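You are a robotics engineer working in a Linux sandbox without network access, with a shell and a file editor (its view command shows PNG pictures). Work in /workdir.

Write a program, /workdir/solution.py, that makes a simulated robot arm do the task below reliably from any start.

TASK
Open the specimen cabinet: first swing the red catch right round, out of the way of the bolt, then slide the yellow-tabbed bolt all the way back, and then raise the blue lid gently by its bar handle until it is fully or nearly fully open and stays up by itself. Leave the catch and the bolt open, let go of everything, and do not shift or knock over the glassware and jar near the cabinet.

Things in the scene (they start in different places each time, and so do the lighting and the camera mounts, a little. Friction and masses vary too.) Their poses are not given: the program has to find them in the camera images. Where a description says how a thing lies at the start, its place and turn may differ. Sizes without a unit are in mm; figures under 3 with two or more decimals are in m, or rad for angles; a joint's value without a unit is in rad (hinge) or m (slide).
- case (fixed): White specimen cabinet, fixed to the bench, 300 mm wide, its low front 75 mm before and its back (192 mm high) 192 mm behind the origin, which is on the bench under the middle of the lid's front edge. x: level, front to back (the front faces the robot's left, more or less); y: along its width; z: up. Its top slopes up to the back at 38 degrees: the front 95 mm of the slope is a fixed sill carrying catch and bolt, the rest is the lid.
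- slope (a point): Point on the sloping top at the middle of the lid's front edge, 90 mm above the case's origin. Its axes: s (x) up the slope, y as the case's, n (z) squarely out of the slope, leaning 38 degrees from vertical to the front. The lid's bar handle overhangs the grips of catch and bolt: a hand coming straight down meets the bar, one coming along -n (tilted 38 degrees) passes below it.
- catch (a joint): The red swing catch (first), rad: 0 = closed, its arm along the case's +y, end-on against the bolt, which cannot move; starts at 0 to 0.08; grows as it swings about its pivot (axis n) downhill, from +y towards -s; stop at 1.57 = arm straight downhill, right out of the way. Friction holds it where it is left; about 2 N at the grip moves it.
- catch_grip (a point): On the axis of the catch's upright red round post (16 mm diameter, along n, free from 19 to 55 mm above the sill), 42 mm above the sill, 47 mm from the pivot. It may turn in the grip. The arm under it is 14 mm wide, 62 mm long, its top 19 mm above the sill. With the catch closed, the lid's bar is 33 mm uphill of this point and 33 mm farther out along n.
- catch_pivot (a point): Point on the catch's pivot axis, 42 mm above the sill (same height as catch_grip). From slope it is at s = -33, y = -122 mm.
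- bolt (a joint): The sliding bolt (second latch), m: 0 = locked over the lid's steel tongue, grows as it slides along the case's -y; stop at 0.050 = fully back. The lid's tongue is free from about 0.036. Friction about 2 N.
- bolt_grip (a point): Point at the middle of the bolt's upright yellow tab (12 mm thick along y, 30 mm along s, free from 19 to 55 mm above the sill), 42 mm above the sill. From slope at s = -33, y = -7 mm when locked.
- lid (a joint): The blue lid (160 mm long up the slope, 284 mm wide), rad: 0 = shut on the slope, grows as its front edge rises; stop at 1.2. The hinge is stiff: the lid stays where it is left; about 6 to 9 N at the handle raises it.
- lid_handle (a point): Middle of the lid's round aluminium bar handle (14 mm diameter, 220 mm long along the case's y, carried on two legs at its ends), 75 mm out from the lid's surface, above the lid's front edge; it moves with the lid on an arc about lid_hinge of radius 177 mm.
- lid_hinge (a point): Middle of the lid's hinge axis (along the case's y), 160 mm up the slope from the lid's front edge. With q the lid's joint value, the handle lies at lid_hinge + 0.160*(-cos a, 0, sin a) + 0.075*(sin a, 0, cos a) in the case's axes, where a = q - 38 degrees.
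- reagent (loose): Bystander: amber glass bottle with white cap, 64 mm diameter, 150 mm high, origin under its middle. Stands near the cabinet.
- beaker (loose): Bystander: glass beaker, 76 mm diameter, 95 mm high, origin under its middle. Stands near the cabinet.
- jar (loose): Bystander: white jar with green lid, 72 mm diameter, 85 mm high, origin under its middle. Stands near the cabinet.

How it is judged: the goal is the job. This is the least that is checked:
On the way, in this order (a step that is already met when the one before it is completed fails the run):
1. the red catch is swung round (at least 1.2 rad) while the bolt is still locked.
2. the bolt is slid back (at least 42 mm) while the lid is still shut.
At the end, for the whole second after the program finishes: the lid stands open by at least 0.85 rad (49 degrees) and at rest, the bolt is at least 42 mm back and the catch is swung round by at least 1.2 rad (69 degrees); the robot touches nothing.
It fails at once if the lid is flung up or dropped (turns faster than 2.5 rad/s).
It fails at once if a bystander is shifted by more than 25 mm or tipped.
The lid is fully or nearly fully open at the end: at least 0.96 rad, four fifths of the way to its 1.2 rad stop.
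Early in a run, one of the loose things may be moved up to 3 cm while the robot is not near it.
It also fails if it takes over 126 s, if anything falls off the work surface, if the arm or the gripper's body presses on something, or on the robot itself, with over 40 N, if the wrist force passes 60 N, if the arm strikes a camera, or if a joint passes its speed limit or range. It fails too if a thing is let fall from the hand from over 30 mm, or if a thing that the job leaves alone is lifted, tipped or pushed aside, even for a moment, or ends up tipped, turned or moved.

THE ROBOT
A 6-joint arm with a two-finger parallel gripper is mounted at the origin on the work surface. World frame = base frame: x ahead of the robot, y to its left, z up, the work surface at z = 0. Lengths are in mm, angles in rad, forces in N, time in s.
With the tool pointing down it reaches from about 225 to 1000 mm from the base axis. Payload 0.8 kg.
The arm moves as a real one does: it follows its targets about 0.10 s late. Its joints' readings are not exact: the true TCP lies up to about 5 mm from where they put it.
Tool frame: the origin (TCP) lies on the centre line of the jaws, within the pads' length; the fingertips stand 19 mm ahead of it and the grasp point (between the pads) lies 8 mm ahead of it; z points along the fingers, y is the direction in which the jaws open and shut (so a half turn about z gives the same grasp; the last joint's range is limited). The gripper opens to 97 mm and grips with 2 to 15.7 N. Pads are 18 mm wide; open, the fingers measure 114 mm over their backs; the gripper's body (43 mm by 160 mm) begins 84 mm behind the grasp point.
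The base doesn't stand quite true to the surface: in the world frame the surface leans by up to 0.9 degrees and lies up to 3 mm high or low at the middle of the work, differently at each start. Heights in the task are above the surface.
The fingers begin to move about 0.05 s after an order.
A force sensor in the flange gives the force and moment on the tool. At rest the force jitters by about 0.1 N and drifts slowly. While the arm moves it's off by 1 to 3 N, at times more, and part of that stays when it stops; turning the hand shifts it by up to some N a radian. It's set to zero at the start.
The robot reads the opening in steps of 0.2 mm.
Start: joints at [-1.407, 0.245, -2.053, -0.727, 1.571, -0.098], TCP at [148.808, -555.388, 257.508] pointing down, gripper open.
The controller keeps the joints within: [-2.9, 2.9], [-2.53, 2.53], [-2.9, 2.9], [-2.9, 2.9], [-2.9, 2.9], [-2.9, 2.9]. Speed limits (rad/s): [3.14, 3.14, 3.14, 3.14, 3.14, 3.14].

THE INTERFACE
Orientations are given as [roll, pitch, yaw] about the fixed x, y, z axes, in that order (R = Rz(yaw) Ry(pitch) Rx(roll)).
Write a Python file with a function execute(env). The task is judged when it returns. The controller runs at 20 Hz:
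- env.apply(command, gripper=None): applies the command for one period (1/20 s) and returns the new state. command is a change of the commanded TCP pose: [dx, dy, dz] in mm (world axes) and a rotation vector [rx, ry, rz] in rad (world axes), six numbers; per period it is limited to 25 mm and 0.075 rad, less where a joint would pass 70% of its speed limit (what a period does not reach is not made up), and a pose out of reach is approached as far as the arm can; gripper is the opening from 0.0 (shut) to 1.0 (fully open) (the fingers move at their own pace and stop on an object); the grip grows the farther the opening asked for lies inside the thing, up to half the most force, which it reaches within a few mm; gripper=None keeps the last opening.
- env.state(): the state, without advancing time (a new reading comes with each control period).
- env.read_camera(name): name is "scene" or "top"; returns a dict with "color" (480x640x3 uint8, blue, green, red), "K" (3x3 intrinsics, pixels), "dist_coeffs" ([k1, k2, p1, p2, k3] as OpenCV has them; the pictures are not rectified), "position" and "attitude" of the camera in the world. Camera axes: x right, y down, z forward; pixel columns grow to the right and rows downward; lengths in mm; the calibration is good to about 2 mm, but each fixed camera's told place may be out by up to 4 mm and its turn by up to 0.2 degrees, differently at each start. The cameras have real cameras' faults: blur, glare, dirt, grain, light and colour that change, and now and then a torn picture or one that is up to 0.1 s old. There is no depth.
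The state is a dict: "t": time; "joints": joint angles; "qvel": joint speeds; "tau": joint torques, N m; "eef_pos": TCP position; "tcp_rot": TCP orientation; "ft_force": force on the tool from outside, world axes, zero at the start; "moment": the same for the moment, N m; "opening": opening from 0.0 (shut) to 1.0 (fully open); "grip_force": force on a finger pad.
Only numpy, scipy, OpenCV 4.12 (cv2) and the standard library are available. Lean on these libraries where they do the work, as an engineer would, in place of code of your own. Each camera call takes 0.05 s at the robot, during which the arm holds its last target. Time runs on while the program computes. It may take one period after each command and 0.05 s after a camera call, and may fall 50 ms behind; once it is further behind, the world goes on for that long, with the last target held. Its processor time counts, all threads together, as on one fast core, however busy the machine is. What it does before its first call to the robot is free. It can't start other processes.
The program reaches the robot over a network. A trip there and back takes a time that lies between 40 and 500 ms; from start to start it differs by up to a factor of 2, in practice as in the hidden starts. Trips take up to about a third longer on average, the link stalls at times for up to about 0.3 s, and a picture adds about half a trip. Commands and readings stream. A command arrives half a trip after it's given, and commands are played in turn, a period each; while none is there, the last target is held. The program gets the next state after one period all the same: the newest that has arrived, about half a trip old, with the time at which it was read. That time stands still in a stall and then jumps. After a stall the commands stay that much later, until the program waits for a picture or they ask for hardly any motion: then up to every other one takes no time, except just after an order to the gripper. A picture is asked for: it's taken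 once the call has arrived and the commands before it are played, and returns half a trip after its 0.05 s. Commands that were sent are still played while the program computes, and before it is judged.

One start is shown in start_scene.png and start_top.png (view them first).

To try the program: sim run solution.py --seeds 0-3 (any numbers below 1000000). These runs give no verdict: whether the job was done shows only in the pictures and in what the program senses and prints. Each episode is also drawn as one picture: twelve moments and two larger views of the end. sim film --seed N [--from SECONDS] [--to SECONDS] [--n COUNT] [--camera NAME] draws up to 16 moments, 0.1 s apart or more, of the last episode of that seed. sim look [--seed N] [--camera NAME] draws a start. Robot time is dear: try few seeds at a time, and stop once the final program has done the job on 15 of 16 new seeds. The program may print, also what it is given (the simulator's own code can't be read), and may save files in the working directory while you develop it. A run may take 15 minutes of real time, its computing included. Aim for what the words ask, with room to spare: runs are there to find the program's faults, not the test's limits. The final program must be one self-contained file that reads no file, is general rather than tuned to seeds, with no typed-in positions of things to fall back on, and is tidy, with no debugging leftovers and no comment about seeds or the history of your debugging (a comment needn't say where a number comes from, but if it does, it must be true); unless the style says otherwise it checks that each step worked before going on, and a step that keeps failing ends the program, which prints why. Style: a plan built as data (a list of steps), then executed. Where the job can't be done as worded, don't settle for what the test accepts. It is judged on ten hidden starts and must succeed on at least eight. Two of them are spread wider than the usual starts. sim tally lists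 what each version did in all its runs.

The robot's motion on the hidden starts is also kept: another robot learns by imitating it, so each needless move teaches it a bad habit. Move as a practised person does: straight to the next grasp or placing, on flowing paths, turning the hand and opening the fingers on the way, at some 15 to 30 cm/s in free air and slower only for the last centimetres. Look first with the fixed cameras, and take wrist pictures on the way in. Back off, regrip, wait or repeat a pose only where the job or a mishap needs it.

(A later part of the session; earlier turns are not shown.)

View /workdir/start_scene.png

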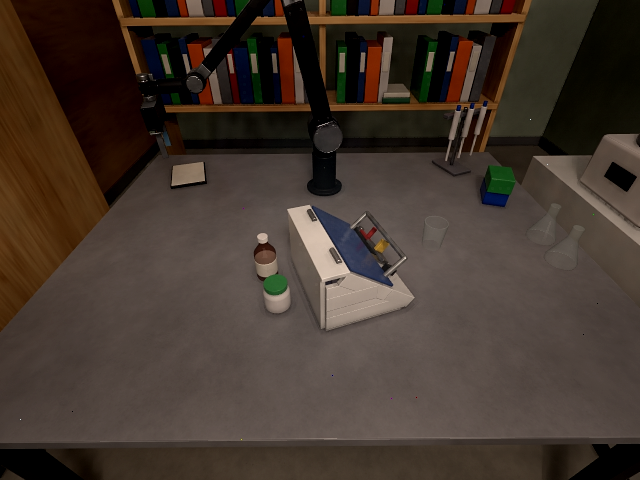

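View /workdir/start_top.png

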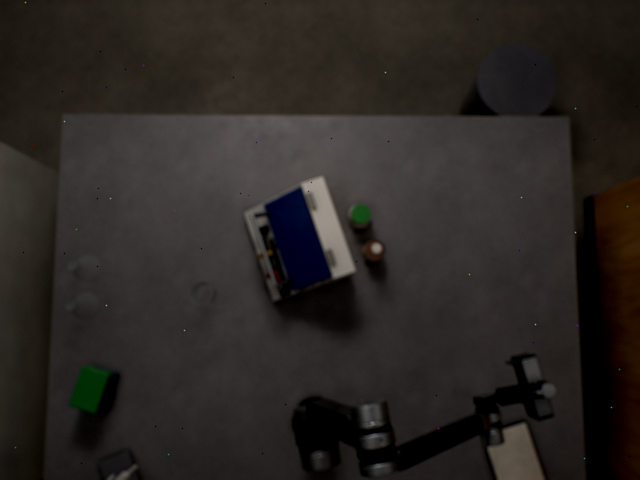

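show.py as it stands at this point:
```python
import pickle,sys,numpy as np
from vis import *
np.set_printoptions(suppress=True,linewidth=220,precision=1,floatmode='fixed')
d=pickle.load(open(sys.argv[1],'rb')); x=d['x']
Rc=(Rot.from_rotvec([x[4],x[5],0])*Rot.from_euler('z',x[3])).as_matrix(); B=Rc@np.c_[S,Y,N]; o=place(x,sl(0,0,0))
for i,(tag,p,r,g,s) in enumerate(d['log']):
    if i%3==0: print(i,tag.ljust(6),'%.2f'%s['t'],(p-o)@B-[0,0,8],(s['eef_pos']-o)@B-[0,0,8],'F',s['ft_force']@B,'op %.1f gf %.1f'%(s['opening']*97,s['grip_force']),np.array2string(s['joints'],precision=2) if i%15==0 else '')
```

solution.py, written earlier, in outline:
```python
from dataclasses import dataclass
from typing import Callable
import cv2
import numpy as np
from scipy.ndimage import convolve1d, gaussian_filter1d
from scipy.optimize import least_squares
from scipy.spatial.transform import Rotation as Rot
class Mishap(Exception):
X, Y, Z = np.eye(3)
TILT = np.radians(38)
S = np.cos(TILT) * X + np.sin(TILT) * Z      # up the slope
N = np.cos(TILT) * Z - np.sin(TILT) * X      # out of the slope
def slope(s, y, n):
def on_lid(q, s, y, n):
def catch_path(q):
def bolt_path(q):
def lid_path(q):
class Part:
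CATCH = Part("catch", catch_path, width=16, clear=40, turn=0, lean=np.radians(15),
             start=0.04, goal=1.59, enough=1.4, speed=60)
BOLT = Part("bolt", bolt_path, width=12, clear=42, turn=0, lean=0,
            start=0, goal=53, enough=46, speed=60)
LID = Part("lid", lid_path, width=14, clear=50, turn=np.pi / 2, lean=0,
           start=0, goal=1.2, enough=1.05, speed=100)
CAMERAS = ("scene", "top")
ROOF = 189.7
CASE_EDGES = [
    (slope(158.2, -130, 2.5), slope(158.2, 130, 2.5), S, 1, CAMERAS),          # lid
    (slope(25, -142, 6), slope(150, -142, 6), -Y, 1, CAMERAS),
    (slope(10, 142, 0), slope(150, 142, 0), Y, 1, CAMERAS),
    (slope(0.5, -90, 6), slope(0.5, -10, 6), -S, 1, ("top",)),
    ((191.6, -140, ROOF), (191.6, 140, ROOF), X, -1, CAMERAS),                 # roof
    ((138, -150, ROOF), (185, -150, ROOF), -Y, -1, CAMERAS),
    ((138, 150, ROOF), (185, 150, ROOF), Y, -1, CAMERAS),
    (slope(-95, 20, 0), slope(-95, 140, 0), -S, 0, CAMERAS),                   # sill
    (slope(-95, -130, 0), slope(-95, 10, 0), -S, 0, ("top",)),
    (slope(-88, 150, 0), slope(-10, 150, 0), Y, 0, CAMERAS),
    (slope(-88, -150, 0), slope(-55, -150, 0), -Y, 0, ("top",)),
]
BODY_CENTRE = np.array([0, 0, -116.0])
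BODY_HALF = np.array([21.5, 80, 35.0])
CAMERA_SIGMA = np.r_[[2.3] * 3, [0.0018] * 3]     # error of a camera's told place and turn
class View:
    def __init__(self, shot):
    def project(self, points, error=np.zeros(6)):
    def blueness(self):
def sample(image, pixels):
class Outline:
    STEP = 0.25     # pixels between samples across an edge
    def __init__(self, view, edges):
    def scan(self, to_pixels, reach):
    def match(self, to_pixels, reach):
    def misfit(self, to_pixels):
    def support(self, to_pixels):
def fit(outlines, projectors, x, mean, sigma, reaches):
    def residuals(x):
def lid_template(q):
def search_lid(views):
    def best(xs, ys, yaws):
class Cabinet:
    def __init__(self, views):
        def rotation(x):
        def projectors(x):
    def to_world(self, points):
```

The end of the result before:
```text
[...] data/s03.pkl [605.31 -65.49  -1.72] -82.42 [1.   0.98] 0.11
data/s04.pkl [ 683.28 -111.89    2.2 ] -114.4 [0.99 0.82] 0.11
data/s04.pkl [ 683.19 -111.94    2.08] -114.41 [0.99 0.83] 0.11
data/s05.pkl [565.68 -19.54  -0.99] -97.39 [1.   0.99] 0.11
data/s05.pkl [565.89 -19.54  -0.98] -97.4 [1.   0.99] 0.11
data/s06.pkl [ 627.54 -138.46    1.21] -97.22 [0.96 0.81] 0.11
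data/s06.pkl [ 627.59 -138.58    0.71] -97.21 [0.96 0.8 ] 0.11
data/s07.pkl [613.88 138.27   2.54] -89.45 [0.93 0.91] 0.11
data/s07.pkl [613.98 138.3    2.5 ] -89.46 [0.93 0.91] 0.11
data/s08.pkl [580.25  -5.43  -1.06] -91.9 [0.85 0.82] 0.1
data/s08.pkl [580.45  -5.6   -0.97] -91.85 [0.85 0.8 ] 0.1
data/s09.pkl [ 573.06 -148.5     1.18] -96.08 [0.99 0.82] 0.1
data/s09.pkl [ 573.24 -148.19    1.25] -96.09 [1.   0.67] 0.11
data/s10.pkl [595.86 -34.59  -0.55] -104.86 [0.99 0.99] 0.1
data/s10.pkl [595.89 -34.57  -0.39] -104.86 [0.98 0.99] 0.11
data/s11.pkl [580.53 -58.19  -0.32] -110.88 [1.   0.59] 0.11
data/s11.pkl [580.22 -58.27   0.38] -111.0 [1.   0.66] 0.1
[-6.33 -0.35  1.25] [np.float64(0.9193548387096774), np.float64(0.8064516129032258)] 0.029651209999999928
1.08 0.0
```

```bash
cd /workdir; mkdir -p logs; cat > wrap.txt <<'E'


import pickle as _pk
_exec=execute
def execute(env):
    np.set_printoptions(suppress=True,linewidth=220,precision=1,floatmode='fixed')
    L=[];P=[];G={'tag':''};EV=[]
    class E:
        def state(s): return env.state()
        def apply(s,c,g=None):
            r=env.apply(c,g); j=G.get('job'); L.append((G['tag'],j.arm.point.copy(),g,r)); return r
        def read_camera(s,n):
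            r=env.read_camera(n); P.append((G['tag'],n,r,env.state())); return r
    W={}
    def wrap(f):
        def w(job,part):
            G['job']=job; G['tag']=f.__name__+':'+(part.name if part else ''); c0=job.correction.copy(); a=len(L)
            if 'INJECT' in globals(): INJECT(job,f.__name__,part)
            try: f(job,part)
            finally:
                if job.cabinet is not None:
                    B=job.cabinet.rotation.as_matrix()@np.c_[S,Y,N]; n=f.__name__; s=''
                    if n=='locate': s=f'{job.cabinet.origin} yaw {np.degrees(job.cabinet.yaw):.0f} sup {np.round(job.cabinet.support,2).tolist()}'
                    if n in('align','grip'): s=f'dcorr {(job.correction-c0)@B} op {job.arm.readings[-1]["opening"]*97:.1f}'
                    if n=='grip':
                        r0,r1=L[a][3],L[-1][3]; s+=f' dF {(r1["ft_force"]-r0["ft_force"])@B} Mn {1000*(r1["moment"]-r0["moment"])@B[:,2]:.0f}'
                    if n=='check': s=f'value {job.value[part]:.2f}'
                    if n=='inspect': s=f'seen {job.cabinet.lid_angle(View(P[-1][2])):.2f}'
                    if s: print(f"{env.state()['t']:5.1f}",G['tag'],s)
        w.__name__=f.__name__; return w
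    for i,(f,p,b) in enumerate(PLAN):
        for g in(f,b):
            if g not in W: W[g]=wrap(g)
        PLAN[i]=(W[f],p,W[b])
    _exec(E()); j=G['job']
    B=j.cabinet.rotation.as_matrix()@np.c_[S,Y,N]
    for nm in('catch','bolt','lid'):
        I=[i for i,l in enumerate(L) if l[0]=='grip:'+nm]
        if I:
            k=I[-1]; e=k
            while e<len(L)-1 and L[e][3]['grip_force']>1: e+=1
            F=np.array([l[3]['ft_force']-L[I[0]][3]['ft_force'] for l in L[k:e+1]]); O=[l[3]['opening']*97 for l in L[k:max(k+1,e-1)]]
            print(nm,'maxF %.0f'%np.linalg.norm(F,axis=1).max(),'op %.1f..%.1f'%(min(O),max(O)),end=' | ')
    name='/workdir/logs/%d_%d.pkl'%tuple(np.round(P[0][2]['position'][:2]*10)); print(name[9:])
    _pk.dump(dict(L=L,P=P,o=j.cabinet.to_world(slope(0,0,0)),B=B),open(name,'wb'))
E
cat > show.py <<'E'
import pickle,sys,numpy as np
from solution import grasp_pose
np.set_printoptions(suppress=True,linewidth=220,precision=1,floatmode='fixed')
d=pickle.load(open(sys.argv[1],'rb')); B,o=d['B'],d['o']; a,b,k=map(int,sys.argv[2:5])
for i,(tag,p,g,s) in enumerate(d['L']):
    if i%k==0 and a<=i<b: print(i,tag.ljust(13),'%.2f'%s['t'],(p-o)@B,(grasp_pose(s)[0]-o)@B,'F',s['ft_force']@B,'Mn %.0f'%(1000*s['moment']@B[:,2]),'op %.1f gf %.1f'%(s['opening']*97,s['grip_force']))
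E
cat solution.py wrap.txt > dev.py; sim run dev.py --seeds 1-4
```

```text
seed 1: ran (22.07 s, 0.16 s of it while the program computed)
  peaks (forces smoothed over 0.04 s; joint_speed as a share of its limit): {'wrist_N': 18.04, 'joint_speed': 0.46}
  printed:
      0.9 locate: [629.7  -6.2  -2.8] yaw -83 sup [0.96, 0.99]
      5.8 align:catch dcorr [ 5.2 -0.3 -2.8] op 43.9
      7.5 grip:catch dcorr [0.0 1.7 0.0] op 17.3 dF [-1.1 15.5 -8.5] Mn -10
     11.3 check:catch value 1.56
     12.2 grip:bolt dcorr [ 0.0  0.1 -0.0] op 12.1 dF [ 1.0 -0.6 -0.8] Mn 26
     15.9 check:bolt value 49.80
     16.6 grip:lid dcorr [ 2.0 -0.0  0.0] op 13.0 dF [ 4.6 -6.1  4.5] Mn 1
     20.0 check:lid value 1.14
     20.6 inspect:lid seen 1.12
    Open: catch 1.56 rad, bolt 50 mm, lid 1.14 rad.
    catch maxF 18 op 15.3..17.3 | bolt maxF 16 op 12.1..12.1 | lid maxF 19 op 13.0..13.6 | logs/12793_-391.pkl
seed 2: ran (22.77 s, 0.15 s of it while the program computed)
  peaks (forces smoothed over 0.04 s; joint_speed as a share of its limit): {'wrist_N': 22.9, 'joint_speed': 0.46}
  printed:
      1.0 locate: [696.1  21.1  -0.4] yaw -103 sup [1.0, 0.94]
      6.3 align:catch dcorr [ 3.0 -1.6 -2.6] op 43.9
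      8.0 grip:catch dcorr [ 0.0  1.6 -0.0] op 15.9 dF [-3.0  6.8 -2.5] Mn -18
     11.8 check:catch value 1.49
     12.6 grip:bolt dcorr [-0.0  0.1  0.0] op 12.1 dF [-0.7 -1.1  0.8] Mn 20
     16.4 check:bolt value 47.94
     17.1 grip:lid dcorr [ 2.5  0.0 -0.0] op 13.4 dF [ 14.5 -13.7  10.4] Mn -113
     20.6 check:lid value 1.14
     21.2 inspect:lid seen 1.20
    Open: catch 1.49 rad, bolt 48 mm, lid 1.14 rad.
    catch maxF 14 op 15.9..15.9 | bolt maxF 14 op 12.1..12.1 | lid maxF 23 op 13.0..13.4 | logs/12870_-205.pkl
seed 3: ran (23.2 s, 0.15 s of it while the program computed)
  peaks (forces smoothed over 0.04 s; joint_speed as a share of its limit): {'wrist_N': 19.4, 'joint_speed': 0.46}
  printed:
      1.2 locate: [605.4 -65.5  -1.6] yaw -82 sup [1.0, 0.98]
      6.2 align:catch dcorr [ 2.4  0.5 -2.0] op 43.9
      8.0 grip:catch dcorr [ 0.0  1.2 -0.0] op 16.1 dF [-1.7 16.2 -9.9] Mn -82
     11.7 check:catch value 1.55
     12.6 grip:bolt dcorr [ 0.0  0.0 -0.0] op 12.1 dF [0.3 0.3 0.2] Mn -49
     16.4 check:bolt value 50.34
     17.4 grip:lid dcorr [ 0.7  0.0 -0.0] op 13.0 dF [ 2.0 -0.8  1.5] Mn -15
     20.9 check:lid value 1.12
     21.6 inspect:lid seen 1.06
    Open: catch 1.55 rad, bolt 50 mm, lid 1.12 rad.
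    catch maxF 19 op 15.9..16.1 | bolt maxF 21 op 12.1..12.5 | lid maxF 18 op 13.0..13.6 | logs/12768_-321.pkl
seed 4: ran (24.57 s, 0.15 s of it while the program computed)
  peaks (forces smoothed over 0.04 s; joint_speed as a share of its limit): {'wrist_N': 21.08, 'joint_speed': 0.46}
  printed:
      1.6 locate: [ 683.3 -111.9    2.2] yaw -114 sup [0.99, 0.82]
      7.2 align:catch dcorr [ 3.1  1.7 -0.1] op 43.9
      9.0 grip:catch dcorr [-0.0  2.9  0.0] op 15.9 dF [-2.7 13.9 -3.5] Mn -77
     12.9 check:catch value 1.56
     13.9 grip:bolt dcorr [-0.0  0.3  0.0] op 12.1 dF [-1.4  0.1  1.0] Mn -10
     17.8 check:bolt value 48.47
     18.7 grip:lid dcorr [-0.9  0.0  0.0] op 13.0 dF [-6.1  0.1  1.7] Mn -34
     22.1 check:lid value 1.14
     23.0 inspect:lid seen 1.12
    Open: catch 1.56 rad, bolt 48 mm, lid 1.14 rad.
    catch maxF 17 op 15.9..15.9 | bolt maxF 15 op 12.1..12.1 | lid maxF 22 op 13.0..14.2 | logs/12914_-15.pkl
seed 1 drawn, picture: /workdir/pics/film_17_1.png
seed 2 drawn, picture: /workdir/pics/film_17_2.png
seed 3 drawn, picture: /workdir/pics/film_17_3.png
seed 4 drawn, picture: /workdir/pics/film_17_4.png
4 run
```

```bash
cd /workdir; python3 show.py logs/12870_-205.pkl 0 500 3
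```

View /workdir/pics/film_17_3.png

```text
0 cross:catch   1.01 [ 639.9 -399.9 -294.8] [ 639.9 -399.9 -294.8] F [ 0.0 -0.0 -0.0] Mn -1 op 97.1 gf 0.0
3 cross:catch   1.16 [ 636.7 -398.2 -292.3] [ 639.9 -399.9 -294.8] F [0.2 0.1 0.1] Mn 2 op 97.1 gf 0.0
6 cross:catch   1.31 [ 619.2 -388.8 -278.7] [ 639.9 -399.9 -294.8] F [0.2 0.1 0.1] Mn -3 op 97.1 gf 0.0
9 cross:catch   1.47 [ 590.8 -373.6 -256.7] [ 640.0 -399.7 -294.8] F [ 0.5  0.2 -0.4] Mn 10 op 83.3 gf 0.0
12 cross:catch   1.61 [ 561.3 -357.8 -233.8] [ 629.9 -394.2 -287.8] F [ 0.7  0.6 -0.6] Mn 14 op 62.5 gf 0.0
15 cross:catch   1.69 [ 531.9 -342.1 -210.9] [ 619.9 -389.3 -279.9] F [ 0.6 -0.1 -1.5] Mn 24 op 50.3 gf 0.0
18 cross:catch   1.93 [ 502.4 -326.3 -188.0] [ 578.9 -366.9 -247.3] F [ 0.4 -1.1  0.0] Mn -13 op 44.1 gf 0.0
21 cross:catch   2.08 [ 473.0 -310.5 -165.1] [ 554.1 -353.2 -227.6] F [-0.2  0.6 -1.4] Mn 6 op 43.9 gf 0.0
24 cross:catch   2.23 [ 443.5 -294.8 -142.2] [ 523.0 -336.7 -203.5] F [-0.8 -1.1 -0.1] Mn -2 op 43.9 gf 0.0
27 cross:catch   2.33 [ 414.1 -279.0 -119.3] [ 505.0 -327.0 -189.4] F [-0.2 -0.1 -0.5] Mn 19 op 43.9 gf 0.0
30 cross:catch   2.51 [ 384.6 -263.2  -96.4] [ 469.0 -307.7 -161.4] F [0.9 0.3 0.1] Mn 9 op 43.9 gf 0.0
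33 cross:catch   2.67 [ 355.2 -247.4  -73.5] [ 437.9 -291.1 -137.2] F [ 0.2 -1.8 -1.0] Mn 11 op 43.9 gf 0.0
36 cross:catch   2.77 [ 325.7 -231.7  -50.6] [ 416.6 -279.7 -120.7] F [-1.5 -0.4 -0.4] Mn 13 op 43.9 gf 0.0
39 cross:catch   2.97 [ 296.3 -215.9  -27.7] [ 379.6 -259.3  -90.9] F [2.3 0.6 0.3] Mn 4 op 43.9 gf 0.0
42 cross:catch   3.10 [ 266.8 -200.1   -4.8] [ 352.0 -248.8  -70.2] F [-0.3 -0.2 -0.3] Mn 21 op 43.9 gf 0.0
45 cross:catch   3.27 [ 237.4 -184.4   18.1] [ 318.3 -231.1  -43.2] F [-0.2 -0.3 -1.3] Mn 17 op 43.9 gf 0.0
48 cross:catch   3.42 [ 207.9 -168.6   41.0] [ 289.2 -215.4  -20.5] F [ 1.6 -1.0 -0.2] Mn 18 op 43.9 gf 0.0
51 cross:catch   3.58 [ 178.5 -152.8   63.9] [ 260.1 -199.6    2.2] F [0.9 0.4 0.9] Mn 17 op 43.9 gf 0.0
54 cross:catch   3.73 [ 149.0 -137.1   86.8] [ 231.0 -183.8   25.0] F [ 2.4 -1.0 -0.0] Mn 15 op 43.9 gf 0.0
57 cross:catch   3.88 [ 119.3 -121.5  109.1] [ 201.9 -168.0   47.8] F [ 1.4 -1.1  1.5] Mn 19 op 43.9 gf 0.0
60 cross:catch   4.03 [  86.2 -107.7  124.2] [ 172.7 -152.1   70.6] F [ 0.4  0.7 -1.0] Mn 14 op 43.9 gf 0.0
63 cross:catch   4.17 [ 48.4 -96.5 129.5] [ 145.2 -137.1   92.2] F [ 1.1 -3.8  0.7] Mn 17 op 43.9 gf 0.0
66 cross:catch   4.28 [  9.6 -86.1 132.0] [ 122.2 -124.7  109.4] F [0.1 0.4 1.3] Mn 9 op 43.9 gf 0.0
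69 cross:catch   4.42 [-21.0 -77.9 128.3] [  91.6 -111.1  124.5] F [ 1.3 -1.9 -0.2] Mn 20 op 43.9 gf 0.0
72 cross:catch   4.59 [-31.3 -75.2 109.2] [ 50.0 -98.6 130.8] F [ 1.0 -0.3  0.4] Mn 16 op 43.9 gf 0.0
75 cross:catch   4.73 [-31.7 -75.0  88.0] [ 13.5 -88.9 132.7] F [2.1 1.1 1.9] Mn 12 op 43.9 gf 0.0
78 cross:catch   4.92 [-31.7 -75.0  80.4] [-22.1 -79.6 124.7] F [ 0.6 -1.5  0.0] Mn 16 op 43.9 gf 0.0
81 align:catch   5.05 [-31.7 -75.0  80.0] [-30.8 -75.2 112.6] F [ 0.5 -1.0  0.2] Mn 20 op 43.9 gf 0.0
84 align:catch   5.22 [-31.7 -75.0  80.0] [-31.5 -74.8  96.1] F [ 0.4 -0.3 -0.5] Mn 20 op 43.9 gf 0.0
87 reach:catch   6.47 [-31.0 -74.9  79.6] [-31.1 -74.9  80.1] F [ 0.7 -0.5  0.8] Mn 11 op 43.9 gf 0.0
90 reach:catch   6.64 [-30.3 -75.5  74.9] [-31.1 -74.9  80.1] F [ 0.7 -0.4  1.0] Mn 15 op 43.9 gf 0.0
93 reach:catch   6.80 [-29.1 -76.3  64.3] [-31.0 -74.8  80.1] F [0.2 0.1 0.7] Mn 8 op 43.9 gf 0.0
96 reach:catch   6.94 [-28.7 -76.6  52.4] [-30.4 -74.9  77.8] F [ 0.5 -0.4  1.5] Mn 8 op 43.9 gf 0.0
99 reach:catch   7.07 [-28.7 -76.6  42.1] [-29.5 -75.7  70.7] F [ 0.6 -0.8  0.6] Mn 6 op 43.9 gf 0.0
102 reach:catch   7.20 [-28.7 -76.6  37.7] [-28.7 -76.6  60.1] F [ 0.9 -0.8  0.6] Mn 11 op 43.9 gf 0.0
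105 grip:catch    7.39 [-28.7 -76.6  37.4] [-28.5 -76.8  45.2] F [ 0.4 -0.9  0.4] Mn 2 op 43.9 gf 0.0
108 grip:catch    7.54 [-28.7 -76.6  37.4] [-28.6 -76.9  38.4] F [ 0.8 -0.6  0.2] Mn 21 op 43.9 gf 0.0
111 grip:catch    7.70 [-28.7 -76.6  37.4] [-28.5 -76.6  37.6] F [ 0.5 -0.6  0.4] Mn 10 op 43.9 gf 0.0
114 grip:catch    7.83 [-28.7 -76.6  37.4] [-28.5 -76.5  37.7] F [ 0.8 -0.4  0.2] Mn 10 op 30.3 gf 0.0
117 grip:catch    7.97 [-28.7 -76.6  37.4] [-27.5 -75.1  37.8] F [-1.3  6.6 -2.3] Mn -5 op 15.9 gf 7.8
120 drive:catch   8.13 [-28.8 -76.6  37.4] [-27.5 -75.1  37.8] F [-1.5  6.1 -1.7] Mn -13 op 15.9 gf 7.8
123 drive:catch   8.28 [-30.8 -76.3  37.4] [-27.5 -75.1  37.8] F [-1.6  6.2 -1.7] Mn -11 op 15.9 gf 7.8
126 drive:catch   8.38 [-37.5 -76.4  37.4] [-27.5 -75.1  37.8] F [-1.2  5.9 -1.7] Mn -12 op 15.9 gf 7.8
129 drive:catch   8.53 [-46.1 -78.4  37.4] [-27.5 -75.1  37.8] F [-1.5  5.8 -1.5] Mn -20 op 15.9 gf 7.8
132 drive:catch   8.73 [-54.4 -81.7  37.4] [-29.5 -75.0  37.5] F [3.8 2.3 2.9] Mn 86 op 15.9 gf 7.9
135 drive:catch   8.90 [-62.1 -86.2  37.4] [-36.9 -75.8  36.9] F [ 6.9 -6.9  7.1] Mn 177 op 15.9 gf 7.8
138 drive:catch   9.05 [-69.1 -91.8  37.4] [-44.1 -77.8  36.4] F [ 8.7 -7.1  6.9] Mn 208 op 15.9 gf 7.8
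141 drive:catch   9.18 [-75.1 -98.4  37.4] [-49.5 -80.0  36.1] F [ 8.7 -6.2  5.3] Mn 217 op 15.9 gf 7.9
144 drive:catch   9.33 [ -79.7 -106.0   37.4] [-57.0 -84.0  35.9] F [ 9.4 -4.2  4.9] Mn 190 op 15.9 gf 7.9
147 drive:catch   9.47 [ -82.2 -114.5   37.4] [-62.9 -88.2  35.9] F [ 8.7 -2.5  4.1] Mn 150 op 15.9 gf 7.9
150 drive:catch   9.62 [ -83.0 -121.0   37.4] [-69.3 -93.8  35.6] F [12.3 -4.3  8.0] Mn 175 op 15.9 gf 7.9
153 drive:catch   9.78 [ -83.1 -122.9   37.4] [ -76.2 -101.4   34.2] F [11.3 -1.8  9.2] Mn 98 op 15.9 gf 7.9
156 release:catch 9.95 [ -83.1 -122.9   37.4] [ -80.9 -110.5   34.3] F [3.1 3.3 6.1] Mn -40 op 15.9 gf 7.9
159 reach:bolt    10.08 [ -83.1 -122.9   38.4] [ -82.8 -116.5   34.4] F [-0.1  4.0  5.4] Mn -68 op 15.9 gf 8.0
162 reach:bolt    10.17 [ -83.1 -122.9   49.3] [ -83.2 -118.4   34.4] F [-0.4  4.0  5.5] Mn -52 op 15.7 gf 8.0
165 reach:bolt    10.37 [ -81.1 -118.5   68.6] [ -83.2 -123.0   31.7] F [ 1.2 -0.4 -0.4] Mn 16 op 35.5 gf 0.0
168 reach:bolt    10.51 [ -73.3 -101.6   77.3] [ -83.0 -124.5   35.6] F [ 0.9 -0.2 -0.2] Mn 7 op 43.6 gf 0.0
171 reach:bolt    10.68 [-62.3 -77.5  78.2] [ -82.6 -126.0   52.0] F [-0.1 -0.4 -0.8] Mn 14 op 43.9 gf 0.0
174 reach:bolt    10.84 [-51.1 -52.9  78.6] [ -78.5 -116.0   71.3] F [ 1.6 -1.2 -0.6] Mn 21 op 43.9 gf 0.0
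177 reach:bolt    10.97 [-40.0 -28.8  78.8] [-70.5 -98.9  81.9] F [ 0.8 -1.0  1.5] Mn 22 op 43.9 gf 0.0
180 reach:bolt    11.14 [-32.2 -11.7  75.5] [-58.3 -72.0  85.1] F [-0.0 -1.6 -0.4] Mn 5 op 43.9 gf 0.0
183 reach:bolt    11.29 [-30.1  -7.1  65.8] [-47.4 -47.6  85.5] F [ 0.5 -1.4  0.6] Mn 11 op 43.9 gf 0.0
186 reach:bolt    11.44 [-30.0  -7.0  53.9] [-37.4 -24.9  85.3] F [ 0.9 -0.0  0.5] Mn 11 op 43.9 gf 0.0
189 reach:bolt    11.59 [-30.0  -7.0  43.1] [-31.7 -11.4  78.0] F [-0.0  0.5  1.0] Mn 14 op 43.9 gf 0.0
192 reach:bolt    11.74 [-30.0  -7.0  37.9] [-30.0  -5.7  66.0] F [ 0.5 -0.2  2.1] Mn 14 op 43.9 gf 0.0
195 grip:bolt     11.87 [-30.0  -7.0  37.4] [-29.6  -5.4  54.3] F [1.5 0.3 0.5] Mn 16 op 43.9 gf 0.0
198 grip:bolt     11.98 [-30.0  -7.0  37.4] [-29.7  -6.5  45.3] F [ 0.9 -1.0  1.5] Mn 14 op 43.9 gf 0.0
201 grip:bolt     12.16 [-30.0  -7.0  37.4] [-29.7  -6.9  38.3] F [ 0.1 -0.7  0.6] Mn 10 op 43.9 gf 0.0
204 grip:bolt     12.34 [-30.0  -7.0  37.4] [-29.7  -6.8  37.8] F [ 0.6 -0.2  0.6] Mn 18 op 31.5 gf 0.0
207 grip:bolt     12.49 [-30.0  -7.0  37.4] [-29.8  -6.9  37.7] F [ 1.3 -1.0  2.2] Mn 34 op 12.1 gf 7.9
210 drive:bolt    12.63 [-30.0  -7.0  37.4] [-29.7  -6.9  37.7] F [ 0.9 -0.6  1.4] Mn 31 op 12.1 gf 7.8
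213 drive:bolt    12.76 [-30.0  -8.0  37.4] [-29.7  -6.9  37.8] F [ 1.1 -0.9  1.6] Mn 36 op 12.1 gf 7.8
216 drive:bolt    12.88 [-30.0 -13.4  37.4] [-29.7  -6.9  37.7] F [ 0.8 -0.8  1.5] Mn 32 op 12.1 gf 7.8
219 drive:bolt    13.07 [-30.0 -22.0  37.4] [-29.7  -6.9  37.7] F [ 0.7 -0.6  1.8] Mn 34 op 12.1 gf 7.8
222 drive:bolt    13.25 [-30.0 -31.0  37.4] [-29.7  -6.9  37.6] F [ 1.3  1.5 14.7] Mn 108 op 12.1 gf 7.9
225 drive:bolt    13.32 [-30.0 -40.0  37.4] [-29.7  -8.5  37.6] F [-0.6  2.5 14.7] Mn 98 op 12.1 gf 7.9
228 drive:bolt    13.55 [-30.0 -49.0  37.4] [-29.8 -21.5  37.6] F [-1.0  1.3 13.9] Mn 88 op 12.1 gf 7.8
231 drive:bolt    13.69 [-30.0 -56.6  37.4] [-29.8 -27.7  37.6] F [-0.7  2.7 13.9] Mn 101 op 12.1 gf 7.9
234 drive:bolt    13.77 [-30.0 -59.7  37.4] [-29.8 -32.1  37.6] F [-1.3  2.5 13.6] Mn 96 op 12.1 gf 7.9
237 release:bolt  14.00 [-30.0 -59.9  37.4] [-29.9 -46.0  37.6] F [-0.4  1.5 13.3] Mn 97 op 12.1 gf 7.9
240 reach:lid     14.15 [-30.1 -59.9  37.6] [-29.9 -52.8  37.6] F [-0.8  2.6 14.3] Mn 89 op 12.1 gf 7.8
243 reach:lid     14.29 [-30.9 -59.9  43.9] [-29.8 -55.4  37.0] F [-0.4  1.7  3.2] Mn 20 op 12.7 gf 1.0
246 reach:lid     14.44 [-33.7 -59.9  64.3] [-30.3 -60.5  32.8] F [ 0.8 -0.4  0.8] Mn 11 op 30.5 gf 0.0
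249 reach:lid     14.53 [-36.5 -59.1  88.9] [-30.3 -61.0  32.7] F [ 0.2 -0.7  0.0] Mn 5 op 40.9 gf 0.0
252 reach:lid     14.71 [-34.5 -53.8 102.3] [-30.7 -63.7  40.7] F [-0.2  0.0  0.4] Mn -4 op 43.9 gf 0.0
255 reach:lid     14.88 [-28.0 -44.1 105.0] [-33.5 -63.4  61.2] F [ 0.1 -0.2 -0.7] Mn 10 op 43.9 gf 0.0
258 reach:lid     15.04 [-20.7 -33.8 106.0] [-35.7 -60.7  87.9] F [ 0.8 -0.5  0.3] Mn -4 op 43.9 gf 0.0
261 reach:lid     15.17 [-13.5 -23.5 107.1] [-34.0 -55.7  98.3] F [-0.9 -1.0  0.2] Mn -8 op 43.9 gf 0.0
264 reach:lid     15.30 [ -6.3 -13.2 108.1] [-31.1 -49.2 103.6] F [-0.9 -0.8  1.2] Mn -12 op 43.9 gf 0.0
267 reach:lid     15.49 [ -0.0  -4.2 107.4] [-21.0 -36.1 107.6] F [-1.4 -0.8  1.0] Mn -16 op 43.9 gf 0.0
270 reach:lid     15.64 [  2.7  -0.2 100.4] [-12.4 -25.5 110.8] F [-1.5 -0.2  1.2] Mn -24 op 43.9 gf 0.0
273 reach:lid     15.77 [ 3.0  0.1 88.8] [ -6.2 -16.8 112.1] F [-3.1 -0.3  3.0] Mn -10 op 43.9 gf 0.0
276 reach:lid     15.95 [ 3.0  0.1 76.8] [  0.9  -7.0 110.1] F [-2.5  1.0  1.4] Mn -17 op 43.9 gf 0.0
279 reach:lid     16.04 [ 3.0  0.1 65.8] [  2.6  -3.9 106.5] F [-2.5 -0.7  0.5] Mn -11 op 43.9 gf 0.0
282 reach:lid     16.15 [ 3.0  0.1 60.2] [  3.8   0.1 101.1] F [-2.7 -0.8  0.3] Mn -3 op 43.9 gf 0.0
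285 grip:lid      16.40 [ 3.0  0.1 59.4] [ 3.0 -0.2 75.0] F [-3.0  0.3  0.4] Mn -5 op 43.9 gf 0.0
288 grip:lid      16.48 [ 3.0  0.1 59.4] [ 3.1 -0.1 68.1] F [-2.1 -0.4  0.2] Mn -12 op 43.9 gf 0.0
291 grip:lid      16.65 [ 3.0  0.1 59.4] [ 3.2 -0.1 60.3] F [-2.8 -0.6  0.3] Mn -13 op 43.9 gf 0.0
294 grip:lid      16.79 [ 3.0  0.1 59.4] [ 3.3  0.1 59.7] F [-2.8 -0.5  0.2] Mn -18 op 38.0 gf 0.0
297 grip:lid      16.96 [ 3.0  0.1 59.4] [ 4.8  0.5 59.5] F [ 14.3 -16.6   6.9] Mn -151 op 14.6 gf 8.3
300 grip:lid      17.10 [ 3.0  0.1 59.4] [ 5.5  0.8 59.2] F [ 11.6 -13.4  10.8] Mn -118 op 13.4 gf 7.8
303 drive:lid     17.29 [ 3.3  0.1 59.8] [ 5.5  0.8 59.2] F [ 11.8 -13.7  10.6] Mn -123 op 13.2 gf 7.8
306 drive:lid     17.45 [ 6.9  0.1 64.8] [ 5.5  0.8 59.2] F [ 11.9 -13.6  10.7] Mn -119 op 13.4 gf 7.8
309 drive:lid     17.59 [14.1  0.1 76.0] [ 5.5  0.8 59.2] F [ 11.8 -13.4  10.5] Mn -122 op 13.4 gf 7.8
312 drive:lid     17.73 [22.2  0.1 88.6] [ 5.7  0.7 59.3] F [ 8.8 -7.6  8.2] Mn -92 op 13.0 gf 7.9
315 drive:lid     17.88 [ 31.1   0.1 100.6] [ 6.5 -0.1 60.9] F [-9.6 13.9 -4.4] Mn -44 op 13.0 gf 7.9
318 drive:lid     18.03 [ 41.0   0.1 111.9] [11.6 -0.4 71.0] F [-16.6  11.4   1.2] Mn -142 op 13.0 gf 7.9
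321 drive:lid     18.18 [ 51.7   0.1 122.3] [19.4 -0.4 83.9] F [-18.0  11.1   2.6] Mn -142 op 13.0 gf 7.9
324 drive:lid     18.34 [ 63.3   0.1 131.8] [28.7 -0.4 96.9] F [-18.4  10.6   3.5] Mn -135 op 13.0 gf 7.9
327 drive:lid     18.49 [ 75.6   0.1 140.4] [ 38.4  -0.5 108.4] F [-14.6  11.2   0.5] Mn -128 op 13.0 gf 7.9
330 drive:lid     18.63 [ 88.5   0.1 147.9] [ 48.0  -0.5 118.1] F [-11.8  11.7  -1.1] Mn -128 op 13.0 gf 7.9
333 drive:lid     18.79 [102.0   0.1 154.4] [ 58.9  -0.6 127.5] F [-12.2  11.9   1.5] Mn -116 op 13.0 gf 7.9
336 drive:lid     18.93 [116.0   0.1 159.7] [ 69.4  -0.7 135.3] F [-12.8  10.5   0.8] Mn -113 op 13.0 gf 7.9
339 drive:lid     18.97 [130.4   0.1 163.8] [ 72.8  -0.7 137.6] F [-13.3   9.8   1.4] Mn -122 op 13.0 gf 7.9
342 drive:lid     19.23 [145.1   0.1 166.8] [ 94.8  -1.3 149.3] F [-11.5   7.7   3.0] Mn -94 op 13.2 gf 7.9
345 drive:lid     19.40 [159.9   0.1 168.5] [104.9  -1.6 153.3] F [-12.4   6.4   3.3] Mn -87 op 13.2 gf 7.8
348 drive:lid     19.53 [172.3   0.1 169.1] [115.8  -1.8 156.8] F [-11.6   4.8   3.3] Mn -99 op 13.2 gf 7.8
351 drive:lid     19.70 [177.1   0.1 169.1] [131.9  -2.1 160.5] F [-10.8   2.2   3.5] Mn -97 op 13.0 gf 7.8
354 release:lid   19.83 [177.4   0.1 169.1] [144.9  -2.2 162.6] F [-10.1  -1.0   2.6] Mn -93 op 13.0 gf 7.8
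357 withdraw:lid  19.90 [177.4   0.1 169.3] [151.3  -2.1 163.3] F [-11.0  -4.5   2.4] Mn -85 op 13.2 gf 7.9
360 withdraw:lid  20.15 [177.4   0.1 175.7] [166.7  -2.0 164.1] F [-9.7 -7.0  0.4] Mn -66 op 13.2 gf 8.0
363 withdraw:lid  20.28 [177.4   0.1 195.8] [170.9  -0.6 163.8] F [-3.0 -0.6 -0.1] Mn -19 op 21.3 gf 0.0
366 withdraw:lid  20.40 [177.4   0.1 214.2] [173.7  -0.5 164.4] F [-3.4 -0.2  0.3] Mn -15 op 37.8 gf 0.0
369 withdraw:lid  20.57 [177.4   0.1 219.0] [177.7  -1.0 169.4] F [-3.6 -0.9 -1.4] Mn -24 op 43.7 gf 0.0
```

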